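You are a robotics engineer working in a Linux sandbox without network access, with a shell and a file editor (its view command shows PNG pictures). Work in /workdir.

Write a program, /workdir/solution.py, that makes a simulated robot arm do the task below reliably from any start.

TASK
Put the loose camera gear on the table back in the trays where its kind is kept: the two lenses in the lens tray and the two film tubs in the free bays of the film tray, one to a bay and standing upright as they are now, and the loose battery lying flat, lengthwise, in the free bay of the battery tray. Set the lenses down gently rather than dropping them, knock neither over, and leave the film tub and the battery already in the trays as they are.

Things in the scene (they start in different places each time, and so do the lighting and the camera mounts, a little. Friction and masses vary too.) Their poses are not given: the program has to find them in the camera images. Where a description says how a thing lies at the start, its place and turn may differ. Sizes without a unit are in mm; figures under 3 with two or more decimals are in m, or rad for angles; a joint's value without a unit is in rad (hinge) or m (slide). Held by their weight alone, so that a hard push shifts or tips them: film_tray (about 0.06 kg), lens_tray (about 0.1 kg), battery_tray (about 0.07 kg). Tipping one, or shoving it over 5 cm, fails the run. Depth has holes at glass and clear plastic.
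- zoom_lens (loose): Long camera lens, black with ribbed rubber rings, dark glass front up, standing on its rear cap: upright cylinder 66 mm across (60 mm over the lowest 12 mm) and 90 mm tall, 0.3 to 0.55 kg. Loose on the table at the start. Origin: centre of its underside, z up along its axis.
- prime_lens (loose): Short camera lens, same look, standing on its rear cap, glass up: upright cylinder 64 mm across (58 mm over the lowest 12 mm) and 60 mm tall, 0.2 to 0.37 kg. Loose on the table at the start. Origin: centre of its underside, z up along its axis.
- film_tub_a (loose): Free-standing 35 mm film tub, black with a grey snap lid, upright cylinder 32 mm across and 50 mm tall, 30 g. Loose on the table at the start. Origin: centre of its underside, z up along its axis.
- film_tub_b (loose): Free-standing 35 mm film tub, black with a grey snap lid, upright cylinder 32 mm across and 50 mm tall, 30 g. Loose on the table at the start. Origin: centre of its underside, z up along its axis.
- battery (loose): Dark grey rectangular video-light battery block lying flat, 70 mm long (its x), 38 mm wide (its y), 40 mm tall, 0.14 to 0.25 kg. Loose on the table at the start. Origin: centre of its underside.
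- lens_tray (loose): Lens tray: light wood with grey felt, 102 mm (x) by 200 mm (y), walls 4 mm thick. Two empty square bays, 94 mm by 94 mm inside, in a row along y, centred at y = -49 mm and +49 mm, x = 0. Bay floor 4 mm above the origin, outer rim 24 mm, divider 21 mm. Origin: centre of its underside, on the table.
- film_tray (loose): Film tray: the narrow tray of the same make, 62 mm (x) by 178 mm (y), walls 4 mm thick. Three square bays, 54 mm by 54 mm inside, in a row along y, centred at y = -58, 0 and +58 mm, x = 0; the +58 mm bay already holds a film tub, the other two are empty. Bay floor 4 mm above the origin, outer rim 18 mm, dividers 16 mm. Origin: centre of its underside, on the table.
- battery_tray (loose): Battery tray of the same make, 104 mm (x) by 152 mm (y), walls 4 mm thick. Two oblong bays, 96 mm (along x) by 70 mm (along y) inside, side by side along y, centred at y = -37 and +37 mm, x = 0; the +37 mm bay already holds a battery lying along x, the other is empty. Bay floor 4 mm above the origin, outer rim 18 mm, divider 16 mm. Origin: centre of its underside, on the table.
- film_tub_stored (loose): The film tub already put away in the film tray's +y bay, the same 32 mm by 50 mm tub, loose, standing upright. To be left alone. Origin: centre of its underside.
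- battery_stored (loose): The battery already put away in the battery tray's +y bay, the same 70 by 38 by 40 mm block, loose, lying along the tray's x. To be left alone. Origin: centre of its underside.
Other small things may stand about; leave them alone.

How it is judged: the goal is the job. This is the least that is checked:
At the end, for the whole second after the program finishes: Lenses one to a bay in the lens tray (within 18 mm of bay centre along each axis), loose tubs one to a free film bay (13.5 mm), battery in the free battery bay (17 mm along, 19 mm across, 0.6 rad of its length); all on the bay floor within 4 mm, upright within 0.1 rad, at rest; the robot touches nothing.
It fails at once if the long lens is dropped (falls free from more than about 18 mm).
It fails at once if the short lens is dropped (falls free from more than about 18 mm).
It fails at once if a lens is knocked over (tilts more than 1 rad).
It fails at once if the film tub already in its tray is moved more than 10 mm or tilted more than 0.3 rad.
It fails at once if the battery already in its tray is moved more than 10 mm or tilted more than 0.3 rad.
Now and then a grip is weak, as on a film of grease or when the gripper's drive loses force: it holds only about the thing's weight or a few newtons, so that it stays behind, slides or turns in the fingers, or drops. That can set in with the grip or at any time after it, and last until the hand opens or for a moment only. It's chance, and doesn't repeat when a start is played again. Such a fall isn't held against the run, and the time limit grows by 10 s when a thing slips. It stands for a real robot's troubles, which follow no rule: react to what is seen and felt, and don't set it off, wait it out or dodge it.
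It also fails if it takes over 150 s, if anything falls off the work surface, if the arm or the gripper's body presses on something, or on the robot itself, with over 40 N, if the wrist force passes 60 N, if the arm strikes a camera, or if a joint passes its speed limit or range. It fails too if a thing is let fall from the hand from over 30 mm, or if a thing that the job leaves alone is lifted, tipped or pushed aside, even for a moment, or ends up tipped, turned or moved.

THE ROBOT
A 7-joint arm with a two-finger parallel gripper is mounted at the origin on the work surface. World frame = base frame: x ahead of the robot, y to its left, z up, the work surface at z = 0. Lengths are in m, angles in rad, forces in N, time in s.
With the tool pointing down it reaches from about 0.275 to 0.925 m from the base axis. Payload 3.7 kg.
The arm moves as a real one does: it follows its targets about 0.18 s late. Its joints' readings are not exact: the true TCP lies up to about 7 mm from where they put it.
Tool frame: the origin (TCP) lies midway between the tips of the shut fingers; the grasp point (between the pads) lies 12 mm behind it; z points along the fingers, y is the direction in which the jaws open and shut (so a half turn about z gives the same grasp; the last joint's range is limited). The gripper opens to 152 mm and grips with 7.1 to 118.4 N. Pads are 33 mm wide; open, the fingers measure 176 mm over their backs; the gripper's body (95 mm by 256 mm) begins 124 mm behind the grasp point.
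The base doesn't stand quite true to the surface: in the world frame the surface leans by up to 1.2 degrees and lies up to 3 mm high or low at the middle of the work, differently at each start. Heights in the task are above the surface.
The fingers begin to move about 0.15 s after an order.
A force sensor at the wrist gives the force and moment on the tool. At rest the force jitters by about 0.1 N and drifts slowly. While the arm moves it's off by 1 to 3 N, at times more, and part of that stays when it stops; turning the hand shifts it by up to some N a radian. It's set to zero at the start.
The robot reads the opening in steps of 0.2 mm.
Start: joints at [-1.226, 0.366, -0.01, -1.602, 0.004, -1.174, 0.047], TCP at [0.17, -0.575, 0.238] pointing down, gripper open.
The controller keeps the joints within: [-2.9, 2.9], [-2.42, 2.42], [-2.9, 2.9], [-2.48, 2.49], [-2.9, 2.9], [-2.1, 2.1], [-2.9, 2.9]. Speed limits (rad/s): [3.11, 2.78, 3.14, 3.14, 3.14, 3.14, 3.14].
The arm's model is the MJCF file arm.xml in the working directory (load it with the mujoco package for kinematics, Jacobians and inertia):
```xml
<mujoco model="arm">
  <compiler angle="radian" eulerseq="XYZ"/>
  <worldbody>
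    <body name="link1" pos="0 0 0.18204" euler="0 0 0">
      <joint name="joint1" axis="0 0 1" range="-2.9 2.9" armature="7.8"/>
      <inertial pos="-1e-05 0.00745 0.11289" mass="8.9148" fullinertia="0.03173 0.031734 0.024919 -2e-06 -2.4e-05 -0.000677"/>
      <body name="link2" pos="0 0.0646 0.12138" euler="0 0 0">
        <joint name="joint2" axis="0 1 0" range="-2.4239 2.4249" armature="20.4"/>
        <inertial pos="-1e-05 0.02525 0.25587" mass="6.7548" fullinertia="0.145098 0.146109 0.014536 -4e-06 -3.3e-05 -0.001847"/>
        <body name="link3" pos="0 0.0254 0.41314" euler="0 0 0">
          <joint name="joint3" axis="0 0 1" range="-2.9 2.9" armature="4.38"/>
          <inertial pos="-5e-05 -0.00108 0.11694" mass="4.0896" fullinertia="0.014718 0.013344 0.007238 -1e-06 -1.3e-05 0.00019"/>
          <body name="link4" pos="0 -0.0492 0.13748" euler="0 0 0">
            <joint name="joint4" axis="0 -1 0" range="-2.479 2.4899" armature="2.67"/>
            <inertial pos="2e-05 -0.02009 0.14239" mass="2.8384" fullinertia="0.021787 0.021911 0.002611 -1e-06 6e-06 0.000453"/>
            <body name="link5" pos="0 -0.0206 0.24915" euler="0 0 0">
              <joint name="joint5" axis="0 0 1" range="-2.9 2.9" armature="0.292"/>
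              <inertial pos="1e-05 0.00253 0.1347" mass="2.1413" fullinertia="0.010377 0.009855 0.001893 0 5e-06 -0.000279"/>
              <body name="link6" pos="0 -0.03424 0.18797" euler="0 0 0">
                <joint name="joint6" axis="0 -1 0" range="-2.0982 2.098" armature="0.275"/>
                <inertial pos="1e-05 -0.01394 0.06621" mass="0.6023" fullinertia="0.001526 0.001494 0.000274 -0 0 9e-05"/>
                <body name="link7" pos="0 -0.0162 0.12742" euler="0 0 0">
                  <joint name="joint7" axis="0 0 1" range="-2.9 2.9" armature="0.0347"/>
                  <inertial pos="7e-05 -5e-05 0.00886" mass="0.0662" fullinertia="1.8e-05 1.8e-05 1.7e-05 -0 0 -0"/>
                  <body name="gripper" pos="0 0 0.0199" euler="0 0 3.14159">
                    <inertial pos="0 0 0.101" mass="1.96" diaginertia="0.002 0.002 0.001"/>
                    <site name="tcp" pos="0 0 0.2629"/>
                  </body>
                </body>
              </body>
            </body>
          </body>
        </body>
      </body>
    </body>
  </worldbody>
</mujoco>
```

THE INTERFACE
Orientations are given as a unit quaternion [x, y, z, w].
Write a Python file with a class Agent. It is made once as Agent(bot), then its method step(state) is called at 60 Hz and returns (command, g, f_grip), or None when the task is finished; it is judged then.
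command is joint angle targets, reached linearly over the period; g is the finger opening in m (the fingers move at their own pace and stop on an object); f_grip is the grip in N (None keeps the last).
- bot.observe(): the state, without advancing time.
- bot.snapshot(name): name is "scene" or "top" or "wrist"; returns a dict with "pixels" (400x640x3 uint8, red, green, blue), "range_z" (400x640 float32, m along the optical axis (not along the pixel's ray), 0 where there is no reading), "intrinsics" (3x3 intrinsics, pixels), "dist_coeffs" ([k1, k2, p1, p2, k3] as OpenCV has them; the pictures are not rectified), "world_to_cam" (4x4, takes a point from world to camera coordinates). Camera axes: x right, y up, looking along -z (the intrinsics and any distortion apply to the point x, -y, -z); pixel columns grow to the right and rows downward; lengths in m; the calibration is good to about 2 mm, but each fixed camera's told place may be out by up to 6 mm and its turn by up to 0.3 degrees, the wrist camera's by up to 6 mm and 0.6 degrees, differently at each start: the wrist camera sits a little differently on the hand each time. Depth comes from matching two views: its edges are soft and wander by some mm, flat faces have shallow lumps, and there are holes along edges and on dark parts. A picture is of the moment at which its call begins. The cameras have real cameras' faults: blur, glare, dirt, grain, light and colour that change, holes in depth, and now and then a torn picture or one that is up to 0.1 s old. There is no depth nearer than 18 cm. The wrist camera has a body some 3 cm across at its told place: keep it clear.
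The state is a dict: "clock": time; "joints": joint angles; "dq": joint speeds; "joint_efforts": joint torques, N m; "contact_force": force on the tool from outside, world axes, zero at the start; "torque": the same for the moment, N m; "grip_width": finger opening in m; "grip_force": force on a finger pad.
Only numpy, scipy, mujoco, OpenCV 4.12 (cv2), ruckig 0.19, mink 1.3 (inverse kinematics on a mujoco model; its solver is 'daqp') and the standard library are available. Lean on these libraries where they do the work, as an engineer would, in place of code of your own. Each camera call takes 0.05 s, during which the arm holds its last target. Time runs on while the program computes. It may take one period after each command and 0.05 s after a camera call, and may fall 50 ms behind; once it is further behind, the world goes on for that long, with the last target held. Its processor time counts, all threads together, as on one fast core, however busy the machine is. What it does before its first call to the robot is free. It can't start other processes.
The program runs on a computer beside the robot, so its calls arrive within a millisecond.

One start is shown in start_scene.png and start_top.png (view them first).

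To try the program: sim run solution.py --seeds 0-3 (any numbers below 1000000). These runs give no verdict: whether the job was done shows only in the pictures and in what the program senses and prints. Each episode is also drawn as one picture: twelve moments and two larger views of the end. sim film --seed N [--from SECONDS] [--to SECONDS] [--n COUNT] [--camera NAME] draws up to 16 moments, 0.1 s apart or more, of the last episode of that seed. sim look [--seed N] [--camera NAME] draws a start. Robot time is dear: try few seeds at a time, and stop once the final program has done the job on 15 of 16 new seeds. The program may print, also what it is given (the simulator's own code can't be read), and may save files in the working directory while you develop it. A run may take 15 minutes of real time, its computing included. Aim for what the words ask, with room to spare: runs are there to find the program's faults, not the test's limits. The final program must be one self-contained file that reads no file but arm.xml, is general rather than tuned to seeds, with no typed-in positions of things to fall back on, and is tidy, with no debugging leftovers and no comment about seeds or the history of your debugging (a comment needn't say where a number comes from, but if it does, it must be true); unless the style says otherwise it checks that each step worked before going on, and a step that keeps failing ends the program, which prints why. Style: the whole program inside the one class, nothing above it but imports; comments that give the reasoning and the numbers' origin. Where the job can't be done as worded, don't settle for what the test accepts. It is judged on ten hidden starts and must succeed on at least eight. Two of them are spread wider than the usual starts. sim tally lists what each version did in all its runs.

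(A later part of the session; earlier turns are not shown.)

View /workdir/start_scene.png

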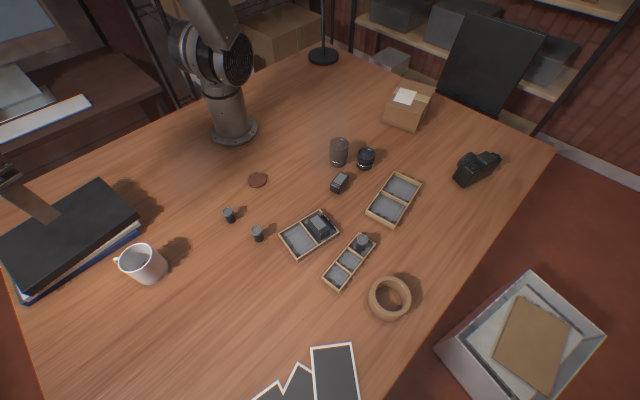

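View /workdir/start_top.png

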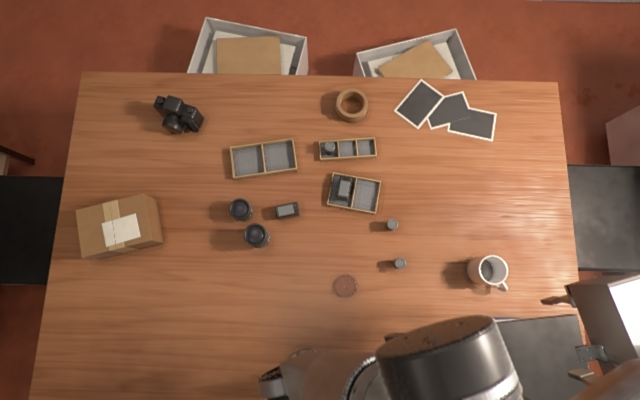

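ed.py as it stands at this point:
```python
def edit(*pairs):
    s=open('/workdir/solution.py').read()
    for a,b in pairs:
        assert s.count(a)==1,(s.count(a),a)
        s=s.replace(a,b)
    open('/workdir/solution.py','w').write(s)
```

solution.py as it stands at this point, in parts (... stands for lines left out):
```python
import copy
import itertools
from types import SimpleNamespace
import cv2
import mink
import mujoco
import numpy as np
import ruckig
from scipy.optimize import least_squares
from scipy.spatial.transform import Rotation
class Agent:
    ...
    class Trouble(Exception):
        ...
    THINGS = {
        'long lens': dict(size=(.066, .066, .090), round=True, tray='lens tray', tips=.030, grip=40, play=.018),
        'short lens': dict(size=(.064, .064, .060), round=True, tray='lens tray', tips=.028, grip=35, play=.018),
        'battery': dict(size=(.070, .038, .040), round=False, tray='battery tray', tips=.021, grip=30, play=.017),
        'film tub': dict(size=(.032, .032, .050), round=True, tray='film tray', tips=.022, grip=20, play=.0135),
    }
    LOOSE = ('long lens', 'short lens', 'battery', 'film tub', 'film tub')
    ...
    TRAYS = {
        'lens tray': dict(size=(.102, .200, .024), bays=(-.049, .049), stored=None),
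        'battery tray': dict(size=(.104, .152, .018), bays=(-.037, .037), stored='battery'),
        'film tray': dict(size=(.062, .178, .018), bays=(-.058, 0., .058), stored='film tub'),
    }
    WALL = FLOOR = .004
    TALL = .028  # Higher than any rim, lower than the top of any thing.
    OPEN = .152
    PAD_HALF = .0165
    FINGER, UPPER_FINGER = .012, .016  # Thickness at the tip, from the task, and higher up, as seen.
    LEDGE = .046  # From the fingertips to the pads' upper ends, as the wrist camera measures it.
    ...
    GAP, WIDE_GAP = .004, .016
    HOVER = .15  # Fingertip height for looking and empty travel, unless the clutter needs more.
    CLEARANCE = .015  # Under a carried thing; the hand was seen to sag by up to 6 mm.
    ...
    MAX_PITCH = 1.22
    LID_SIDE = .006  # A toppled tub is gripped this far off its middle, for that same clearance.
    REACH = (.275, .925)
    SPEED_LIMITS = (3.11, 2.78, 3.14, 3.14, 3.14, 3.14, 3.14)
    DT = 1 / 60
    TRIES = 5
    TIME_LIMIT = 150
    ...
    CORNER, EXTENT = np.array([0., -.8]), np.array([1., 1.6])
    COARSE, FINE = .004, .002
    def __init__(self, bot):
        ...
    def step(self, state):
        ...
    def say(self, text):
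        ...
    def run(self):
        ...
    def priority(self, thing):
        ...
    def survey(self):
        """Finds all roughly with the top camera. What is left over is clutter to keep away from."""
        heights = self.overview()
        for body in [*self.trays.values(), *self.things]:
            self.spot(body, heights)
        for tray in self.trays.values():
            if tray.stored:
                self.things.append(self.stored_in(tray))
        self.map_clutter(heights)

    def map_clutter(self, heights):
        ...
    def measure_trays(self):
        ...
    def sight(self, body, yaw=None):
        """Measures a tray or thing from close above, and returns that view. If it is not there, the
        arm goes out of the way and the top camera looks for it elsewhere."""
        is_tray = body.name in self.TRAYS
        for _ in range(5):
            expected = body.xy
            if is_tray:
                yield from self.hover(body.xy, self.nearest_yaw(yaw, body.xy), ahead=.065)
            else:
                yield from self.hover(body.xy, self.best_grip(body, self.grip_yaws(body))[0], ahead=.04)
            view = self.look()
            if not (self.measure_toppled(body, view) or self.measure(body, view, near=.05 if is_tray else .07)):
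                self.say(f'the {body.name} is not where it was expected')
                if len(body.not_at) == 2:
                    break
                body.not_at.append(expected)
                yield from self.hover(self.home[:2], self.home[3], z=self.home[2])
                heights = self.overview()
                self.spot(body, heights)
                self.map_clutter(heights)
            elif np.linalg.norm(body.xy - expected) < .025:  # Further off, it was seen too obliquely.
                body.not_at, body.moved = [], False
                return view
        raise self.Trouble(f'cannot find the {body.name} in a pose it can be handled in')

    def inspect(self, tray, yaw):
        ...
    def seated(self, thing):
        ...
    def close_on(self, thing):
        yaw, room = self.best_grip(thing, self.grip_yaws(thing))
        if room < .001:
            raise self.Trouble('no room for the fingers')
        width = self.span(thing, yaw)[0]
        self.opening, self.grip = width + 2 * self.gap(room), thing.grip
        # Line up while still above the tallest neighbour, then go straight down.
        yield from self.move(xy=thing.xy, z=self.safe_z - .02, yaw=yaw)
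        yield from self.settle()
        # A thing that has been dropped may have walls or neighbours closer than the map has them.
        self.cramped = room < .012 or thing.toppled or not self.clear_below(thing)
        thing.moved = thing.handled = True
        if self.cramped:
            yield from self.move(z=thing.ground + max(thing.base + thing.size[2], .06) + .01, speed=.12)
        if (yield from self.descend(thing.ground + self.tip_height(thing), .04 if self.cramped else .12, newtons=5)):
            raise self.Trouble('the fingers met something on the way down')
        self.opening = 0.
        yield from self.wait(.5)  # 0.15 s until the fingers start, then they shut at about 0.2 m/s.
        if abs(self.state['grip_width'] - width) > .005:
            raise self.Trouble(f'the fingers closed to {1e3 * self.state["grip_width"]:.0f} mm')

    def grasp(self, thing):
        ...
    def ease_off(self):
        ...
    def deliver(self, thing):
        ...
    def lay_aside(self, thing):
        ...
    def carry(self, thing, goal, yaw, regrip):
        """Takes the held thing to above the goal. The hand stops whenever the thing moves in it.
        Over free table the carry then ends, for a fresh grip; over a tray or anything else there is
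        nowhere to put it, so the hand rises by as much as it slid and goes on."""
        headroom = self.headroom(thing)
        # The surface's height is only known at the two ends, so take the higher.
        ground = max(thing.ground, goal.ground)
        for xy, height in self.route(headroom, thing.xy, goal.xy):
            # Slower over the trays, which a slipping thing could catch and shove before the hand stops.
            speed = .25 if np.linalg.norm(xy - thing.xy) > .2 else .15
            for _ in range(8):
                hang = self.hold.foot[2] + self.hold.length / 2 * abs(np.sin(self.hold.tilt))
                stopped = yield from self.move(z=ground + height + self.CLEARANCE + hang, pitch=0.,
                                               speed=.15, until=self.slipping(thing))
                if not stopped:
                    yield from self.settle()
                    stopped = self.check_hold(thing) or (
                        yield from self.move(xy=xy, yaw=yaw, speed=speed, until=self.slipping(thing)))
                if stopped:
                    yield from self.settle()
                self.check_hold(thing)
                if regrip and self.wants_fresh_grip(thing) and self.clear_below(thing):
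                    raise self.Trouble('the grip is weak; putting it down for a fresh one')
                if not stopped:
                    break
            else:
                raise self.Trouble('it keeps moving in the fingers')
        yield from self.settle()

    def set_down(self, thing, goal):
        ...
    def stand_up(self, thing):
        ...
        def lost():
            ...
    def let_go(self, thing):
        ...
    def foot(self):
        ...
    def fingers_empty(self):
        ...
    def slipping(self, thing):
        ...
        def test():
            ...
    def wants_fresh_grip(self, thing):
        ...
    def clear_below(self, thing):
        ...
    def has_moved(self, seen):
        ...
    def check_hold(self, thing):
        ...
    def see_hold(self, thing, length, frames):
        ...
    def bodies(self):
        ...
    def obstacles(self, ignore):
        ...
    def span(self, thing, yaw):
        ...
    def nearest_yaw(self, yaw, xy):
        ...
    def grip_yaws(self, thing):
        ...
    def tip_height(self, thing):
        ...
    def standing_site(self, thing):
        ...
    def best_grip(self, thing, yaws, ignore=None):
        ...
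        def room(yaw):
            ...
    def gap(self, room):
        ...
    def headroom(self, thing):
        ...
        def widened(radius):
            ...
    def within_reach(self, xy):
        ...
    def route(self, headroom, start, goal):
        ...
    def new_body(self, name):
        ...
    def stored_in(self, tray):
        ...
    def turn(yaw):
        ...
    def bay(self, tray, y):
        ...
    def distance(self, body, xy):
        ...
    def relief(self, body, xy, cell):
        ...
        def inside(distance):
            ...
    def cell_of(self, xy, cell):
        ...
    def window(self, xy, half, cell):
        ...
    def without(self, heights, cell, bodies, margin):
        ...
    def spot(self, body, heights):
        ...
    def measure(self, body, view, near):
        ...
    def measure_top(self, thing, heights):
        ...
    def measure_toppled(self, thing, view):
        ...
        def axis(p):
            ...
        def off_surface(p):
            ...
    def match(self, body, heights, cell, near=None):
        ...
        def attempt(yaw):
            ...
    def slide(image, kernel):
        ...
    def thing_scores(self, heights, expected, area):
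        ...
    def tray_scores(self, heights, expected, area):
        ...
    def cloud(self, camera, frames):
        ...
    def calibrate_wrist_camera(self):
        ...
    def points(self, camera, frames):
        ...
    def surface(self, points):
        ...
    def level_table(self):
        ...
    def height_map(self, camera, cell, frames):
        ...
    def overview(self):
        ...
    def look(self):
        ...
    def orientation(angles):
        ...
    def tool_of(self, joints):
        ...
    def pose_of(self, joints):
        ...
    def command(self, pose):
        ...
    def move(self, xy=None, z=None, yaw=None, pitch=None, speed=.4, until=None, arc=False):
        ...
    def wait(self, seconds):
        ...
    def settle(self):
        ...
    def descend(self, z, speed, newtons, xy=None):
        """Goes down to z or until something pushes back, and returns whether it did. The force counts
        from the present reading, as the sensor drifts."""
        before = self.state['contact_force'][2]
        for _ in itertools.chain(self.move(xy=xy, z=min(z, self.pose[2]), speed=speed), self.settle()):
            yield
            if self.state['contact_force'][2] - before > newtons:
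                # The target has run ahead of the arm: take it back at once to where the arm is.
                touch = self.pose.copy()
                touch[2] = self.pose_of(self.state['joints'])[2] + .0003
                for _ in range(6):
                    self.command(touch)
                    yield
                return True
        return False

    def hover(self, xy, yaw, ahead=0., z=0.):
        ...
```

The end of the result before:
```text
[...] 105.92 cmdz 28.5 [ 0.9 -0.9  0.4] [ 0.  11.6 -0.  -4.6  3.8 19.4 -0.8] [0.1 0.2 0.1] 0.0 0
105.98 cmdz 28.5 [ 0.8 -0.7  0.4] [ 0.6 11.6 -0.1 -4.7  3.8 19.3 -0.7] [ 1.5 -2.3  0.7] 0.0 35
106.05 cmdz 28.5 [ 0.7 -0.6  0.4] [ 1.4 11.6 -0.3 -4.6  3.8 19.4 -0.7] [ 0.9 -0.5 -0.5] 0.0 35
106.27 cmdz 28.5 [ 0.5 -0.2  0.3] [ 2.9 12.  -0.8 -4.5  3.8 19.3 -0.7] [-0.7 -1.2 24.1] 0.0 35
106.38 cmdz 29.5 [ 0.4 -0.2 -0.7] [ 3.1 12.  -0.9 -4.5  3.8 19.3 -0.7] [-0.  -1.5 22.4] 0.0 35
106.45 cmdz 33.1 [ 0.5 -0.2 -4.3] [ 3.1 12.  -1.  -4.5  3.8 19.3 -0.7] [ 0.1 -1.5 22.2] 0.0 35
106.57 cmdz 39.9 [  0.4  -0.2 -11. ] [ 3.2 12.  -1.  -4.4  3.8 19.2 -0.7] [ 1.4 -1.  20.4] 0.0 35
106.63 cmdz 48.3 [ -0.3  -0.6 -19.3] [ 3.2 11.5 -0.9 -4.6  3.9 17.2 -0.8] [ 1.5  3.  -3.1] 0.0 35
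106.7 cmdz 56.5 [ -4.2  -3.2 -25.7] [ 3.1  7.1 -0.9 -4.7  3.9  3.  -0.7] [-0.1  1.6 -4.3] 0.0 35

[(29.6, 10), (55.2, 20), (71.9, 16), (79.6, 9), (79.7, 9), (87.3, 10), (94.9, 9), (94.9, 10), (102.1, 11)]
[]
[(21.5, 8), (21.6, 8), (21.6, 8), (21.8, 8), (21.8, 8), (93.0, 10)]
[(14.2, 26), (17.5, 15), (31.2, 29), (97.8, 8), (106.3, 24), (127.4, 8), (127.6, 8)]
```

```bash
cd /workdir; python - <<'E'
from ed import edit
edit(
("""                self.spot(body, heights)
                self.map_clutter(heights)
""","""                self.spot(body, heights)
                if not body.handled:  # The first look mistook it, and so had the clutter wrong too.
                    self.map_clutter(heights)
"""),
("""        self.opening = 0.
        yield from self.wait(.5)  # 0.15 s until the fingers start, then they shut at about 0.2 m/s.
""","""        self.opening = 0.
        yield from self.stay()
        yield from self.wait(.4)  # In all 0.15 s until the fingers start, and they shut at 0.2 m/s.
"""),
("""                # The target has run ahead of the arm: take it back at once to where the arm is.
                touch = self.pose.copy()
                touch[2] = self.pose_of(self.state['joints'])[2] + .0003
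                for _ in range(6):
                    self.command(touch)
                    yield
                return True
        return False
""",'''                yield from self.stay()
                return True
        return False

    def stay(self):
        """Takes the target back at once to just above where the arm is. The arm is so stiff that a
        target even half a millimetre too low can press the thing on the table with 25 N."""
        pose = self.pose.copy()
        pose[2] = self.pose_of(self.state['joints'])[2] + .0004
        for _ in range(6):
            self.command(pose)
            yield
'''),
)
E
sed -n '330,$p' solution.py; awk 'length>120' solution.py | wc -l; wc -l solution.py
```

```text
            for _ in range(8):
                hang = self.hold.foot[2] + self.hold.length / 2 * abs(np.sin(self.hold.tilt))
                stopped = yield from self.move(z=ground + height + self.CLEARANCE + hang, pitch=0.,
                                               speed=.15, until=self.slipping(thing))
                if not stopped:
                    yield from self.settle()
                    stopped = self.check_hold(thing) or (
                        yield from self.move(xy=xy, yaw=yaw, speed=speed, until=self.slipping(thing)))
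                if stopped:
                    yield from self.settle()
                self.check_hold(thing)
                if regrip and self.wants_fresh_grip(thing) and self.clear_below(thing):
                    raise self.Trouble('the grip is weak; putting it down for a fresh one')
                if not stopped:
                    break
            else:
                raise self.Trouble('it keeps moving in the fingers')
        yield from self.settle()

    def set_down(self, thing, goal):
        """Lowers the held thing, upright, until the wrist feels it land."""
        self.check_hold(thing)
        floor = goal.ground + goal.base
        foot = self.orientation([self.pose[3], -self.hold.tilt, 0]) @ self.hold.foot
        xy, rest = goal.xy - foot[:2], floor - foot[2]
        if np.linalg.norm(xy - self.pose[:2]) > .003 or self.hold.tilt:
            yield from self.move(xy=xy, z=max(rest, self.pose[2]), pitch=-self.hold.tilt, speed=.05)
            yield from self.settle()
        # Through the arm's lag a touch builds up about 2 N for each mm/s. The first speed stays within
        # the wrist's limit even if the thing slides and lands early; the second is for the landing.
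        if not (yield from self.descend(rest + .003, speed=.025, newtons=3, xy=xy)):
            yield from self.descend(rest - .005, speed=.005, newtons=1.5)
        self.check_hold(thing)
        if self.foot()[2] > floor + .006:
            raise self.Trouble('it landed on something')
        thing.base, thing.ground, thing.lean = goal.base, goal.ground, 0.
        self.hold = None

    def stand_up(self, thing):
        """Picks up a toppled tub from above and pitches the hand until it can be set on its end."""
        if not (site := self.standing_site(thing)):
            raise self.Trouble('no clear place to stand it up')
        xy, yaw = site
        self.say(f'the {thing.name} has toppled')
        yield from self.close_on(thing)
        yield from self.ease_off()
        width, radius = self.state['grip_width'], thing.size[0] / 2
        pitch = -min(thing.lean, self.MAX_PITCH)
        axis = np.array([np.sin(thing.lean), 0, -np.cos(thing.lean)])
        foot = (0, 0, self.tip_height(thing) - thing.middle) - (thing.size[2] / 2 + self.LID_SIDE) * axis
        foot = self.orientation([yaw, pitch, 0]) @ foot
        rest = radius * np.sin(thing.lean + pitch) - foot[2]

        def lost():
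            return self.state['grip_width'] < width - .008

        for target in (dict(z=self.safe_z, speed=.2), dict(xy=xy - foot[:2], yaw=yaw, arc=True),
                       dict(pitch=pitch), dict(z=rest + .02, speed=.15)):
            if (yield from self.move(**target, until=lost)):
                raise self.Trouble('it slipped out of the fingers')
            thing.xy = self.pose[:2].copy()
        yield from self.settle()
        # The arm's errors do not cancel in so different a posture, so feel over a wider range.
        if not (yield from self.descend(rest - .015, speed=.012, newtons=1.5)):
            raise self.Trouble('did not feel it land')
        thing.xy, thing.base, thing.lean, thing.toppled = xy, 0., 0., False

    def let_go(self, thing):
        if self.hold:  # With no proper place found, at least it is not dropped.
            yield from self.descend(self.pose[2] - self.foot()[2] - .005, speed=.02, newtons=2)
            self.hold = None
        if self.opening == 0 and self.state['grip_width'] > .01:  # Empty fingers rise shut.
            gap = self.gap(self.best_grip(thing, [self.pose[3]])[1])
            self.opening, self.cramped = self.state['grip_width'] + 2 * gap, gap < .01
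            yield from self.wait(.35)
            yield from self.ease_off()
        yield from self.move(z=max(self.safe_z, self.pose[2]), speed=.25)
        self.opening = self.OPEN
        if abs(self.pose[4]) > .1:
            yield from self.move(pitch=0.)

    # ---------------------------------------------------------------- the thing in the hand

    def foot(self):
        pose = self.pose_of(self.state['joints'])
        return pose[:3] + self.orientation(pose[3:]) @ self.hold.foot

    def fingers_empty(self):
        return self.state['grip_width'] < self.hold.width - .008

    def slipping(self, thing):
        """A test for moves. It takes a picture five times a second: each holds the arm up for 0.05 s."""
        due = self.state['clock'] + .2

        def test():
            nonlocal due
            if self.fingers_empty():
                return True
            if self.state['clock'] < due:
                return False
            due = self.state['clock'] + .2
            return self.has_moved(self.see_hold(thing, self.hold.length, frames=1))
        return test

    def wants_fresh_grip(self, thing):
        """Always after a long slide. After a short one, or when the pads press far less than ordered,
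        only if tries and time allow: putting one thing away takes up to 17 s."""
        if self.hold.foot[2] > thing.tips + .012 or self.hold.slipped and self.hold.tilt:
            return True
        weak = self.hold.slipped or self.state['grip_force'] < .75 * thing.grip
        needed = 17 * (1 + sum(not t.done for t in self.things))
        return weak and thing.tries < self.TRIES - 1 and self.state['clock'] + needed < self.TIME_LIMIT

    def clear_below(self, thing):
        window = self.window(thing.xy, .06, self.COARSE)
        below = self.distance(thing, self.centres[self.COARSE][window]) < .006
        return not self.obstacles(thing)[window][below].any()

    def has_moved(self, seen):
        """In a firm grip the foot measures the same to within a millimetre."""
        return seen is None or np.abs(seen[0] - self.hold.foot).max() > .004 or abs(seen[1] - self.hold.tilt) > .15

    def check_hold(self, thing):
        """Brings the held thing's place up to date, and tells whether it has moved in the fingers."""
        thing.xy, thing.yaw = self.foot()[:2], self.pose[3] + self.hold.turn
        if not self.fingers_empty() and not self.has_moved(self.see_hold(thing, self.hold.length, frames=1)):
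            return False
        seen = self.see_hold(thing, self.hold.length, frames=3)
        if self.fingers_empty() or seen is None:
            self.hold, thing.base = None, 0.
            raise self.Trouble('it slipped out of the fingers')
        if not self.has_moved(seen):
            return False
        self.hold.foot, self.hold.tilt = seen
        self.hold.slipped = True
        self.say(f'{thing.name} moved in the fingers: {1e3 * (seen[0][2] - thing.tips):.0f} mm down, '
                 f'{1e3 * seen[0][0]:.0f} mm along, {seen[1]:.2f} rad')
        return True

    def see_hold(self, thing, length, frames):
        """The held thing's foot and tilt, from its top face in a thin slice midway between the
        fingers, or None if that is not in sight. The pads let it move only in that slice's plane."""
        cloud, valid, _ = self.cloud('wrist', frames)
        x, y, z = np.moveaxis(cloud, -1, 0)
        half = length / 2
        points = cloud[valid & (abs(y) < .004) & (abs(x) < half + .016) & (z < .004)][:, ::2]
        if len(points) < 150:  # A tub's lid, the smallest top, gives about 600.
            return None
        # The top is the 6 mm band (a lens's glass is that uneven) that holds the most points.
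        best = None
        for tilt in np.linspace(-.7, .7, 29):
            up = points @ (np.sin(tilt), -np.cos(tilt))
            levels = np.sort(up)
            counts = np.searchsorted(levels, levels + .006) - np.arange(len(levels))
            if best is None or counts.max() > best.sum():
                best = (up >= levels[counts.argmax()]) & (up < levels[counts.argmax()] + .006)
        tilt = np.arctan(np.polyfit(*points[best].T, 1)[0])
        # A domed glass, partly hidden by the hand, fakes a small tilt.
        tilt = tilt if abs(tilt) > .1 else 0.
        up, along = np.array([np.sin(tilt), -np.cos(tilt)]), np.array([np.cos(tilt), np.sin(tilt)])
        top = np.percentile(points[best] @ up, 90)
        front = np.percentile(points[abs(points @ up - top) < .007] @ along, 99)
        foot = (top - thing.size[2]) * up + (front - half) * along
        return np.array([foot[0], 0., foot[1]]), tilt

    # ---------------------------------------------------------------- planning

    def bodies(self):
        return [body for body in [*self.trays.values(), *self.things] if body.xy is not None]

    def obstacles(self, ignore):
        heights = self.clutter.copy()
        for body in self.bodies():
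            if body is not ignore:
                window = self.window(body.xy, .13, self.COARSE)
                relief = self.relief(body, self.centres[self.COARSE][window], self.COARSE)
                heights[window] = np.maximum(heights[window], relief)
        return heights

    def span(self, thing, yaw):
        """The thing's size between the jaws and along the pads, for a hand at this yaw."""
        endwise = not thing.round and abs(np.sin(yaw - thing.yaw)) > .7
        return thing.size[:2] if endwise else thing.size[1::-1]

    def nearest_yaw(self, yaw, xy):
        """Of the equal grips half a turn apart, the nearest that keeps joint 7 well inside its range."""
        options = yaw + np.pi * np.arange(-4, 5)
        options = options[abs(options - np.arctan2(xy[1], xy[0])) < 2.1]
        return options[abs(options - self.pose[3]).argmin()]

    def grip_yaws(self, thing):
        if thing.toppled:
            # The lid must be on the camera's side, as far as joint 7 allows; the jaws do the rest.
            bearing = np.arctan2(thing.xy[1], thing.xy[0])
            return [bearing + np.clip((thing.heading - bearing + np.pi) % (2 * np.pi) - np.pi, -2.75, 2.75)]
        turns = np.arange(0, np.pi, np.pi / 24) if thing.round else thing.yaw + np.array([0, np.pi / 2])
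        if thing.lean > .12:
            # A lean along the pads can be seen and undone by pitching the hand; one across them cannot.
            along = abs(np.cos(turns - thing.heading))
            turns = turns[along > .95 * along.max()]
        return [self.nearest_yaw(turn, thing.xy) for turn in turns]

    def tip_height(self, thing):
        if not thing.toppled:
            return thing.base + thing.tips
        # Well below the tub's axis if the rims around it allow.
        rims = [tray.size[2] for tray in self.trays.values() if self.distance(tray, thing.xy) < .01]
        return max(thing.middle - .009, max(rims, default=0.) + .0045)

    def standing_site(self, thing):
        """The nearest place and yaw at which the pitched hand clears everything, or None. Lying along
        a circle round the base at these distances, it is in reach and its wrist is clear of the base."""
        heights = self.obstacles(thing)
        cells, heights = self.centres[self.COARSE][heights > 0], heights[heights > 0]
        sites = [(self.turn(bearing) @ (radius, 0), bearing + turn)
                 for radius in np.arange(.38, .61, .04) for bearing in np.arange(-.8, .81, .1) for turn in (-1.6, 1.6)]
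        for xy, yaw in sorted(sites, key=lambda site: np.linalg.norm(site[0] - thing.xy)):
            behind, aside = (((cells - xy) @ self.turn(yaw)) * (-1, 1)).T
            under = (behind > -.06) & (behind < .5) & (abs(aside) < np.where(behind < .07, .06, .15))
            # The hand's underside rises about 1 in 3 from the fingers to the wrist.
            if np.all(heights[under] < behind[under] / 3 - .035):
                return xy, yaw
        return None

    def best_grip(self, thing, yaws, ignore=None):
        """The best of the yaws, and the room it leaves around the open hand. Room beyond 30 mm is
        worth nothing more; then a narrow grip and a short turn decide."""
        window = self.window(thing.xy, .16, self.COARSE)
        heights = self.obstacles(ignore or thing)[window]
        tips = self.tip_height(thing)
        in_way = heights > tips - .004
        spots, heights = self.centres[self.COARSE][window][in_way] - thing.xy, heights[in_way]

        def room(yaw):
            jaw = self.span(thing, yaw)[0] / 2 + self.GAP + np.where(heights > tips + .02, self.UPPER_FINGER, self.FINGER)
            # From 0.1 m up come the finger slides and the gripper's 95 by 256 mm body.
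            half = np.where(heights[:, None] > tips + .1, (.048, .128), np.c_[np.full_like(jaw, self.PAD_HALF), jaw])
            return np.linalg.norm(np.maximum(abs(spots @ self.turn(yaw)) - half, 0), axis=1).min(initial=1.)

        return max(((yaw, room(yaw)) for yaw in yaws),
                   key=lambda g: min(g[1], .03) - .25 * self.span(thing, g[0])[0] - .002 * abs(g[0] - self.pose[3]))

    def gap(self, room):
        """Most of the room stays outside the fingers: the surroundings are known less well than the thing."""
        return min(self.GAP + room / 3, self.WIDE_GAP)

    def headroom(self, thing):
        """For each cell, how high the held thing's underside has to be for it and the fingers to
        pass there at any yaw, with 12 mm to the side for errors of the map and the path."""
        heights = self.obstacles(thing)

        def widened(radius):
            n = 2 * int(np.ceil((radius + .012) / self.COARSE)) + 1
            return cv2.dilate(heights, cv2.getStructuringElement(cv2.MORPH_ELLIPSE, (n, n)))

        radius = thing.size[0] / 2 if thing.round else np.hypot(*thing.size[:2]) / 2
        fingers = np.hypot(self.hold.width / 2 + self.UPPER_FINGER, self.PAD_HALF)
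        return np.maximum(widened(radius), widened(fingers) - thing.tips)

    def within_reach(self, xy):
        radius = np.linalg.norm(xy, axis=-1)
        return (radius > self.REACH[0] + .04) & (radius < self.REACH[1] - .08)

    def route(self, headroom, start, goal):
        """One or two straight legs, as (end, height). Distance travelled 25 mm up counts double, and
        a stop counts as 0.2 m, so a long way is mostly made just above the table, round things."""
        vias = self.centres[self.COARSE][self.window((start + goal) / 2, .3, self.COARSE)][::6, ::6]
        vias = np.vstack([goal, vias.reshape(-1, 2)])
        cost, heights = .2 * (np.arange(len(vias)) > 0), []
        for end in (start, goal):
            line = end + np.linspace(0, 1, 80)[:, None, None] * (vias - end)
            heights.append(headroom[self.cell_of(line, self.COARSE)].max(axis=0))
            cost += np.linalg.norm(vias - end, axis=1) * (1 + 40 * heights[-1]) + 4 * heights[-1]
< truncated lines 274-424 >
...ng, either end may be the grey lid; the rest of the tub is black.
            on_it = abs(fit.fun) < .003
            # A low percentile ignores the streak of glare along the body.
            ends = [grey[on_it & (end > half - .008)] for end in (along, -along)]
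            if min(map(len, ends)) < 20:
                return False
            upper, lower = (np.percentile(end, 30) for end in ends)
            lid = lid if upper > lower else -lid
        middle = fit.x[:3] + self.LID_SIDE * lid
        thing.xy, thing.middle, thing.ground = middle[:2], middle[2], view.plane @ (*middle[:2], 1)
        thing.lean, thing.heading, thing.toppled = np.arccos(lid[2]), np.arctan2(lid[1], lid[0]), True
        return True

    def match(self, body, heights, cell, near=None):
        """Slides the body's relief over the map, at each yaw; gives the best score, place and yaw."""
        is_tray = body.name in self.TRAYS
        half = int((np.hypot(*body.size[:2]) / 2 + .012) / cell)
        if body.round:
            yaws = [0.]
        elif is_tray and near:
            yaws = body.yaw + np.radians([-10, -5, 0, 5, 10])
        else:
            yaws = np.radians(np.arange(0, 360 if is_tray and body.stored else 180, 5 if is_tray else 12))
        window = self.window(body.xy, near + half * cell, cell) if near else np.s_[0:, 0:]
        offsets = cell * (np.moveaxis(np.indices((2 * half + 1,) * 2), 0, -1) - half)
        model = copy.copy(body)
        model.xy = np.zeros(2)

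        def attempt(yaw):
            model.yaw = yaw
            # Depth edges are soft by about a cell. The area takes in 10 mm of the surroundings.
            expected = cv2.GaussianBlur(self.relief(model, offsets, cell), (0, 0), 1.3)
            area = self.distance(model, offsets) < .010
            scores = (self.tray_scores if is_tray else self.thing_scores)(heights[window], expected, area)
            return SimpleNamespace(score=scores.max(), scores=scores, yaw=yaw)

        best = max(map(attempt, yaws), key=lambda a: a.score)
        if not body.round:  # Narrow the yaw down to an eighth of its step.
            for step in (yaws[1] - yaws[0]) / np.array([2, 4, 8]):
                best = max(best, attempt(best.yaw - step), attempt(best.yaw + step), key=lambda a: a.score)
        score, scores, yaw = best.score, best.scores, best.yaw
        # The centre of the peak's cap gives the place to a fraction of a cell.
        i, j = np.unravel_index(scores.argmax(), scores.shape)
        cap = np.s_[max(i - 3, 0):i + 4, max(j - 3, 0):j + 4]
        weights = np.maximum(scores[cap] - (score - .03), 0)
        places = self.centres[cell][window][half:-half, half:-half][cap]
        return score, np.tensordot(weights, places, 2) / weights.sum(), yaw

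    @staticmethod
    def slide(image, kernel):
        return cv2.matchTemplate(image.astype('f4'), kernel.astype('f4'), cv2.TM_CCORR)

    def thing_scores(self, heights, expected, area):
        """One minus the relative squared error in height; up to 40% of the thing may be unseen. The
        lenses differ only in height, by 30 mm, so an error that large at the top cuts it to a third."""
        expected = expected * area
        measured = np.nan_to_num(heights).clip(0, expected.max() + .03)
        seen, top = ~np.isnan(heights), expected > .9 * expected.max()
        explained = 2 * self.slide(measured, expected) - self.slide(measured ** 2, area)
        fit = explained / np.maximum(self.slide(seen, expected ** 2), .6 * (expected ** 2).sum())
        error = self.slide(measured, top) / np.maximum(self.slide(seen, top), 1) - expected[top].mean()
        return fit * np.exp(-(error / .028) ** 2)

    def tray_scores(self, heights, expected, area):
        """Correlation with the pattern of walls, which blur makes look lower than they are. Tall
        things are left out of it, or they would drown the walls. The score is cut where the floor is
        not raised like a tray's, or where the bay of the stored thing is empty."""
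        stored, halo = (expected > self.TALL).astype('u1'), np.ones((5, 5))
        seen = ~np.isnan(heights) & (cv2.dilate((heights > self.TALL).astype('u1'), halo) == 0)
        area = area & (cv2.dilate(stored, halo) == 0)
        measured, level = np.where(seen, heights, 0), expected[area].mean()
        pattern = (expected - level) * area
        count = np.maximum(self.slide(seen, area), 1)
        mean = self.slide(measured, area) / count
        covariance = self.slide(measured, pattern) - mean * self.slide(seen, pattern)
        variance = np.maximum(self.slide(measured ** 2, area) - count * mean ** 2, count * .002 ** 2)
        energy = np.maximum(self.slide(seen, pattern ** 2), .6 * (pattern ** 2).sum())
        scores = covariance / np.sqrt(variance * energy) * np.clip(mean / level, 0, 1)
        if stored.any():
            scores *= np.minimum(self.slide(heights > self.TALL, stored) / (.4 * stored.sum()), 1)
        return scores

    # ---------------------------------------------------------------- cameras

    def cloud(self, camera, frames):
        """Per pixel a point (in the tool frame for the wrist camera, else in the base frame), its
        validity and its grey. The median of several pictures gets rid of a torn one and of stray holes."""
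        shots = [self.bot.snapshot(camera) for _ in range(frames)]
        depth, shot = np.sort([shot['range_z'] for shot in shots], axis=0)[frames // 2], shots[0]
        if camera not in self.rays:
            pixels = np.indices(depth.shape[::-1], float).T.reshape(-1, 1, 2)
            x, y = cv2.undistortPoints(pixels, shot['intrinsics'], np.array(shot['dist_coeffs']))[:, 0].T
            self.rays[camera] = np.stack([x, -y, -np.ones_like(x)], -1).reshape(*depth.shape, 3).astype('f4')
            self.mounts[camera] = np.linalg.inv(shot['world_to_cam'])
            if camera == 'wrist':
                self.mounts[camera] = np.linalg.inv(self.tool_of(self.state['joints'])) @ self.mounts[camera]
        return cv2.transform(self.rays[camera] * depth[..., None], self.mounts[camera][:3]), depth > 0, shot['pixels'][..., 1]

    def calibrate_wrist_camera(self):
        """Corrects the camera's told place by how far the open pads appear from where they must be:
        their inner faces give y, their front edges x, and the ledges at their upper ends z."""
        cloud, valid, _ = self.cloud('wrist', frames=3)
        cloud = cloud[valid & (abs(cloud[..., 0]) < .03) & (cloud[..., 2] < 0)]
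        half, errors = self.state['grip_width'] / 2, []
        for side in (-1, 1):
            x, y, z = (cloud[abs(cloud[:, 1] - side * half) < .025] * (1, side, 1)).T
            pad = (z > -.036) & (z < -.018)
            if pad.sum() < 200:
                continue
            face = np.median(y[pad & (abs(x) < .006)])
            front = np.median(x[pad & (y > face + .002) & (y < face + .008)])
            behind_face = (y > face + .0005) & (y < face + .0035) & (abs(x - front + self.PAD_HALF) < .01)
            counts, edges = np.histogram(z[behind_face], bins=50, range=(-.06, -.035))
            ledge = edges[np.convolve(counts, np.hanning(7), 'same').argmax()]
            errors.append((front - self.PAD_HALF, side * (face - half), ledge + self.LEDGE))
        # 6 mm of place and 0.6 degrees of turn cannot add up to more than 12 mm at the pads.
        errors = [error for error in errors if np.all(np.abs(error) < .012)]
        if not errors:
            raise self.Trouble('the wrist camera does not see the fingers where they should be')
        self.mounts['wrist'][:3, 3] -= np.mean(errors, axis=0)

    def points(self, camera, frames):
        """The points the camera sees, in the table frame and without the hand, and their greys."""
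        cloud, valid, grey = self.cloud(camera, frames)
        frame = np.linalg.inv(self.table)
        if camera == 'wrist':
            # Holes lie at the camera itself, so large ones count as hand too and get the same margin.
            hand = cv2.morphologyEx((cloud[..., 2] < .01).astype('u1'), cv2.MORPH_OPEN, np.ones((7, 7)))
            valid &= cv2.dilate(hand, np.ones((11, 11))) == 0
            frame = frame @ self.tool_of(self.state['joints'])
        return cv2.transform(cloud, frame[:3])[valid], grey[valid]

    def surface(self, points):
        """The table top as z = a x + b y + c, fitted to an ever narrower band of points."""
        points = points[::7]
        points = points[abs(points[:, 2]) < .035]  # As far as its lean and the cameras' errors move it.
        if len(points) < 500:
            raise self.Trouble('the camera does not see the table')
        design, near = np.c_[points[:, :2], np.ones(len(points))], slice(None)
        for band in (.012, .006, .004, .003, .002, .002):
            plane = np.linalg.lstsq(design[near], points[near, 2], rcond=None)[0]
            near = abs(points[:, 2] - design @ plane) < band
        return plane

    def level_table(self):
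        """Turns the table frame onto the surface, so that the hand stands square to the things."""
        a, b, c = self.surface(self.points('wrist', frames=3)[0])
        self.table[:3, :3], self.table[2, 3] = Rotation.from_rotvec([b, -a, 0]).as_matrix(), c
        self.pose = self.pose_of(self.joints)

    def height_map(self, camera, cell, frames):
        """The highest point per cell above the surface as this view has it; NaN where none is seen."""
        points, grey = self.points(camera, frames)
        plane = self.surface(points)
        points[:, 2] -= points[:, :2] @ plane[:2] + plane[2]
        grid = np.full(self.centres[cell].shape[:2], -np.inf, 'f4')
        i, j = self.cell_of(points[:, :2], cell)
        keep = (i >= 0) & (i < grid.shape[0]) & (j >= 0) & (j < grid.shape[1]) & (points[:, 2] > -.02)
        np.maximum.at(grid.ravel(), i[keep] * grid.shape[1] + j[keep], points[keep, 2])
        grid[np.isinf(grid)] = np.nan
        return SimpleNamespace(heights=grid, plane=plane, points=points[keep], grey=grey[keep])

    def overview(self):
        return np.roll(self.height_map('top', self.COARSE, frames=5).heights, self.top_shift, axis=(0, 1))

    def look(self):
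        return self.height_map('wrist', self.FINE, frames=3)

    # ---------------------------------------------------------------- moving

    @staticmethod
    def orientation(angles):
        return Rotation.from_euler('ZYX', angles).as_matrix() * (1, -1, -1)

    def tool_of(self, joints):
        self.arm.update(joints)
        return self.arm.get_transform_frame_to_world('tcp', 'site').as_matrix()

    def pose_of(self, joints):
        tool = np.linalg.inv(self.table) @ self.tool_of(joints)
        return np.r_[tool[:3, 3], Rotation.from_matrix(tool[:3, :3] * (1, -1, -1)).as_euler('ZYX')]

    def command(self, pose):
        tool = np.eye(4)
        tool[:3, :3], tool[:3, 3] = self.orientation(pose[3:]), pose[:3]
        self.tool_task.set_target(mink.SE3.from_matrix(self.table @ tool))
        self.arm.update(self.joints)
        speeds = mink.solve_ik(self.arm, [self.tool_task, self.elbow_task], self.DT, 'daqp', 1e-6, limits=self.limits)
        self.joints, self.pose = self.arm.integrate(speeds, self.DT), pose

    def move(self, xy=None, z=None, yaw=None, pitch=None, speed=.4, until=None, arc=False):
        """Moves the hand smoothly: straight, or with `arc` round the base so as never to cut in
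        towards it. Brakes as soon as `until` holds, and returns whether it did."""
        start, goal = self.pose.copy(), self.pose.copy()
        for index, value in ((slice(2), xy), (2, z), (3, yaw), (4, pitch), (5, 0.)):
            if value is not None:
                goal[index] = value
        scale = np.ones(6)
        if arc:
            for pose in (start, goal):
                pose[:2] = np.hypot(*pose[:2]), np.arctan2(pose[1], pose[0])
            scale[1] = 1 / max(start[0], goal[0])
        planner, now, after = ruckig.Ruckig(6, self.DT), ruckig.InputParameter(6), ruckig.OutputParameter(6)
        now.current_position, now.target_position = start, goal
        now.max_velocity = scale * (speed, speed, speed, 1.4, .8, .8)
        now.max_acceleration = scale * (1., 1., 1., 4., 2., 2.)  # A tenth of g hardly loads the grip.
        now.max_jerk = 6 * np.array(now.max_acceleration)
        now.synchronization = ruckig.Synchronization.Phase
        stopped, result = False, ruckig.Result.Working
        while result == ruckig.Result.Working:
            result = planner.update(now, after)
            after.pass_to_input(now)
            pose = np.array(after.new_position)
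            if arc:
                pose[:2] = self.turn(pose[1]) @ (pose[0], 0)
            self.command(pose)
            yield
            if until and not stopped and until():
                stopped, result = True, ruckig.Result.Working
                now.control_interface = ruckig.ControlInterface.Velocity
                now.max_acceleration = 2 * np.array(now.max_acceleration)
                now.max_jerk = 6 * np.array(now.max_jerk)
        if np.linalg.norm(self.pose_of(self.joints)[:3] - self.pose[:3]) > .004:
            self.pose = self.pose_of(self.joints)
            raise self.Trouble('the arm cannot reach there')
        return stopped

    def wait(self, seconds):
        for _ in range(round(seconds / self.DT)):
            yield

    def settle(self):
        """Waits, for a second at most, until the lagging arm has caught up and is still."""
        for _ in range(60):
            yield
            if abs(self.state['dq']).max() < .012 and abs(self.state['joints'] - self.joints).max() < .004:
                break

    def descend(self, z, speed, newtons, xy=None):
        """Goes down to z or until something pushes back, and returns whether it did. The force counts
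        from the present reading, as the sensor drifts."""
        before = self.state['contact_force'][2]
        for _ in itertools.chain(self.move(xy=xy, z=min(z, self.pose[2]), speed=speed), self.settle()):
            yield
            if self.state['contact_force'][2] - before > newtons:
                yield from self.stay()
                return True
        return False

    def stay(self):
        """Takes the target back at once to just above where the arm is. The arm is so stiff that a
        target even half a millimetre too low can press the thing on the table with 25 N."""
        pose = self.pose.copy()
        pose[2] = self.pose_of(self.state['joints'])[2] + .0004
        for _ in range(6):
            self.command(pose)
            yield

    def hover(self, xy, yaw, ahead=0., z=0.):
        """Goes to where xy lies `ahead` of the fingers, in the part of the picture they leave clear."""
        yield from self.move(xy=xy - self.turn(yaw) @ (ahead, 0), z=max(z, self.safe_z), yaw=yaw, pitch=0., arc=True)
        yield from self.settle()
2
1014 solution.py
```

```bash
cd /workdir; python - <<'E'
from ed import edit
edit(
("# A tub's lid, the smallest top, gives about 600.","# A tub's lid, the smallest top, fills several hundred pixels of it."),
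("""        if self.fingers_empty() or seen is None:
            self.hold, thing.base = None, 0.
            raise self.Trouble('it slipped out of the fingers')
""","""        if self.fingers_empty():
            self.hold, thing.base = None, 0.
            raise self.Trouble('it slipped out of the fingers')
        if seen is None:
            raise self.Trouble('it is held, but no longer seen between the fingers')
"""),
("""        depth, shot = np.sort""","""        self.state = self.bot.observe()  # Time has passed.
        depth, shot = np.sort"""),
("""        return cv2.transform(self.rays[camera] * depth[..., None], self.mounts[camera][:3]), depth > 0, shot['pixels'][..., 1]""",
"""        cloud = cv2.transform(self.rays[camera] * depth[..., None], self.mounts[camera][:3])
        return cloud, depth > 0, shot['pixels'][..., 1]"""),
("""            jaw = self.span(thing, yaw)[0] / 2 + self.GAP + np.where(heights > tips + .02, self.UPPER_FINGER, self.FINGER)
""","""            jaw = self.span(thing, yaw)[0] / 2 + self.GAP + finger
"""),
("""[in_way] - thing.xy, heights[in_way]
""","""[in_way] - thing.xy, heights[in_way]
        finger = np.where(heights > tips + .02, self.UPPER_FINGER, self.FINGER)
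"""),
("""        yield from self.move(xy=xy - self.turn(yaw) @ (ahead, 0), z=max(z, self.safe_z), yaw=yaw, pitch=0., arc=True)""",
"""        xy = xy - self.turn(yaw) @ (ahead, 0)
        xy = xy * max(1., (self.REACH[0] + .015) / np.linalg.norm(xy))
        yield from self.move(xy=xy, z=max(z, self.safe_z), yaw=yaw, pitch=0., arc=True)"""),
("""            # Slower over the trays, which a slipping thing could catch and shove before the hand stops.
            speed = .25 if np.linalg.norm(xy - thing.xy) > .2 else .15
""","""            # Short legs are those over the trays, which a slipping thing could catch: go slower there.
            speed = .25 if np.linalg.norm(xy - thing.xy) > .2 else .15
"""),
)
E
awk 'length>120' solution.py; rm -rf data/r*; time sim run solution.py --seeds 100-107
```

```text
seed 100: ran (109.47 s, 5.34 s of it while the program computed)
  peaks (forces smoothed over 0.04 s; joint_speed as a share of its limit): {'wrist_N': 9.16, 'joint_speed': 0.31}
  printed:
     24.9 s  battery is in its bay: 1.8 mm off centre, +1.5 mm off the floor, leaning 0.00 rad, turned 0.00 rad
     36.2 s  film tub moved in the fingers: 5 mm down, 0 mm along, 0.00 rad
     36.2 s  film tub: the grip is weak; putting it down for a fresh one
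     45.7 s  film tub moved in the fingers: 15 mm down, -1 mm along, 0.00 rad
     45.8 s  film tub: the grip is weak; putting it down for a fresh one
     62.7 s  film tub is in its bay: 1.7 mm off centre, -0.5 mm off the floor, leaning 0.03 rad, turned 0.00 rad
     76.9 s  film tub is in its bay: 1.0 mm off centre, -0.7 mm off the floor, leaning 0.02 rad, turned 0.00 rad
     92.1 s  short lens is in its bay: 1.1 mm off centre, -0.4 mm off the floor, leaning 0.01 rad, turned 0.00 rad
    107.7 s  long lens is in its bay: 1.9 mm off centre, -0.5 mm off the floor, leaning 0.01 rad, turned 0.00 rad
    107.7 s  everything is put away
seed 101: ran (87.73 s, 4.78 s of it while the program computed)
  peaks (forces smoothed over 0.04 s; joint_speed as a share of its limit): {'wrist_N': 10.57, 'joint_speed': 0.54}
  printed:
     27.1 s  battery is in its bay: 1.2 mm off centre, +1.4 mm off the floor, leaning 0.01 rad, turned 0.02 rad
     44.0 s  film tub is in its bay: 0.8 mm off centre, -0.4 mm off the floor, leaning 0.02 rad, turned 0.00 rad
     59.6 s  film tub is in its bay: 0.4 mm off centre, -0.8 mm off the floor, leaning 0.02 rad, turned 0.00 rad
     73.4 s  short lens is in its bay: 0.7 mm off centre, -0.1 mm off the floor, leaning 0.01 rad, turned 0.00 rad
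     86.1 s  long lens is in its bay: 1.7 mm off centre, +0.3 mm off the floor, leaning 0.01 rad, turned 0.00 rad
     86.1 s  everything is put away
seed 102: ran (95.97 s, 4.76 s of it while the program computed)
  peaks (forces smoothed over 0.04 s; joint_speed as a share of its limit): {'wrist_N': 7.98, 'joint_speed': 0.35}
  printed:
     18.2 s  battery: the grip is weak; putting it down for a fresh one
     33.5 s  battery is in its bay: 0.4 mm off centre, +1.5 mm off the floor, leaning 0.01 rad, turned 0.01 rad
     49.7 s  film tub is in its bay: 0.7 mm off centre, -0.7 mm off the floor, leaning 0.02 rad, turned 0.00 rad
     65.0 s  film tub is in its bay: 2.4 mm off centre, -0.6 mm off the floor, leaning 0.00 rad, turned 0.00 rad
     78.6 s  short lens is in its bay: 0.7 mm off centre, -0.1 mm off the floor, leaning 0.01 rad, turned 0.00 rad
     94.3 s  long lens is in its bay: 0.7 mm off centre, -0.0 mm off the floor, leaning 0.01 rad, turned 0.00 rad
     94.3 s  everything is put away
seed 103: ran (90.11 s, 4.66 s of it while the program computed)
  peaks (forces smoothed over 0.04 s; joint_speed as a share of its limit): {'wrist_N': 21.33, 'joint_speed': 0.49}
  printed:
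     27.0 s  battery is in its bay: 0.3 mm off centre, +1.7 mm off the floor, leaning 0.01 rad, turned 0.02 rad
     43.1 s  film tub is in its bay: 0.6 mm off centre, -0.3 mm off the floor, leaning 0.01 rad, turned 0.00 rad
     57.2 s  film tub is in its bay: 0.7 mm off centre, -0.3 mm off the floor, leaning 0.01 rad, turned 0.00 rad
     73.2 s  short lens is in its bay: 2.2 mm off centre, +0.4 mm off the floor, leaning 0.01 rad, turned 0.00 rad
     88.4 s  long lens is in its bay: 1.7 mm off centre, +0.2 mm off the floor, leaning 0.00 rad, turned 0.00 rad
     88.4 s  everything is put away
seed 104: ran (83.59 s, 4.56 s of it while the program computed)
  peaks (forces smoothed over 0.04 s; joint_speed as a share of its limit): {'wrist_N': 12.63, 'joint_speed': 0.45}
  printed:
     23.1 s  battery is in its bay: 1.2 mm off centre, +1.7 mm off the floor, leaning 0.00 rad, turned 0.00 rad
     38.5 s  film tub is in its bay: 1.2 mm off centre, -1.0 mm off the floor, leaning 0.02 rad, turned 0.00 rad
     53.8 s  film tub is in its bay: 2.7 mm off centre, -0.8 mm off the floor, leaning 0.01 rad, turned 0.00 rad
     69.5 s  short lens is in its bay: 1.2 mm off centre, +0.0 mm off the floor, leaning 0.01 rad, turned 0.00 rad
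     82.0 s  long lens is in its bay: 2.1 mm off centre, +0.2 mm off the floor, leaning 0.01 rad, turned 0.00 rad
     82.0 s  everything is put away
seed 105: ran (87.98 s, 4.63 s of it while the program computed)
  peaks (forces smoothed over 0.04 s; joint_speed as a share of its limit): {'wrist_N': 18.97, 'joint_speed': 0.55}
  printed:
     23.0 s  battery is in its bay: 1.1 mm off centre, +1.6 mm off the floor, leaning 0.01 rad, turned 0.00 rad
     39.1 s  film tub is in its bay: 0.8 mm off centre, -0.4 mm off the floor, leaning 0.01 rad, turned 0.00 rad
     55.2 s  film tub is in its bay: 1.6 mm off centre, -0.6 mm off the floor, leaning 0.03 rad, turned 0.00 rad
     68.4 s  short lens is in its bay: 2.2 mm off centre, -0.0 mm off the floor, leaning 0.02 rad, turned 0.00 rad
     86.4 s  long lens is in its bay: 1.5 mm off centre, -0.3 mm off the floor, leaning 0.01 rad, turned 0.00 rad
     86.4 s  everything is put away
seed 106: ran (87.5 s, 4.05 s of it while the program computed)
  peaks (forces smoothed over 0.04 s; joint_speed as a share of its limit): {'wrist_N': 17.84, 'joint_speed': 0.41}
  printed:
     24.9 s  battery is in its bay: 1.3 mm off centre, +1.8 mm off the floor, leaning 0.02 rad, turned 0.01 rad
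     40.7 s  film tub is in its bay: 2.9 mm off centre, -0.1 mm off the floor, leaning 0.02 rad, turned 0.00 rad
     57.8 s  film tub is in its bay: 2.1 mm off centre, -0.2 mm off the floor, leaning 0.02 rad, turned 0.00 rad
     74.0 s  short lens is in its bay: 1.2 mm off centre, +0.2 mm off the floor, leaning 0.02 rad, turned 0.00 rad
     85.9 s  long lens is in its bay: 0.2 mm off centre, +0.3 mm off the floor, leaning 0.01 rad, turned 0.00 rad
     85.9 s  everything is put away
seed 107: ran (91.82 s, 4.53 s of it while the program computed)
  peaks (forces smoothed over 0.04 s; joint_speed as a share of its limit): {'wrist_N': 6.86, 'joint_speed': 0.41}
  printed:
     24.9 s  battery is in its bay: 1.0 mm off centre, +1.5 mm off the floor, leaning 0.02 rad, turned 0.03 rad
     41.1 s  film tub is in its bay: 3.5 mm off centre, -0.4 mm off the floor, leaning 0.01 rad, turned 0.00 rad
     57.9 s  film tub is in its bay: 2.3 mm off centre, -0.5 mm off the floor, leaning 0.01 rad, turned 0.00 rad
     73.7 s  short lens is in its bay: 5.0 mm off centre, -0.0 mm off the floor, leaning 0.01 rad, turned 0.00 rad
     90.2 s  long lens is in its bay: 3.2 mm off centre, +0.0 mm off the floor, leaning 0.02 rad, turned 0.00 rad
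     90.2 s  everything is put away
seed 100 drawn, picture: /workdir/pics/film_57_100.png
seed 101 drawn, picture: /workdir/pics/film_57_101.png
seed 102 drawn, picture: /workdir/pics/film_57_102.png
seed 103 drawn, picture: /workdir/pics/film_57_103.png
seed 104 drawn, picture: /workdir/pics/film_57_104.png
seed 105 drawn, picture: /workdir/pics/film_57_105.png
seed 106 drawn, picture: /workdir/pics/film_57_106.png
seed 107 drawn, picture: /workdir/pics/film_57_107.png
8 run

real	9m34.726s
user	0m0.030s
sys	0m0.015s
```

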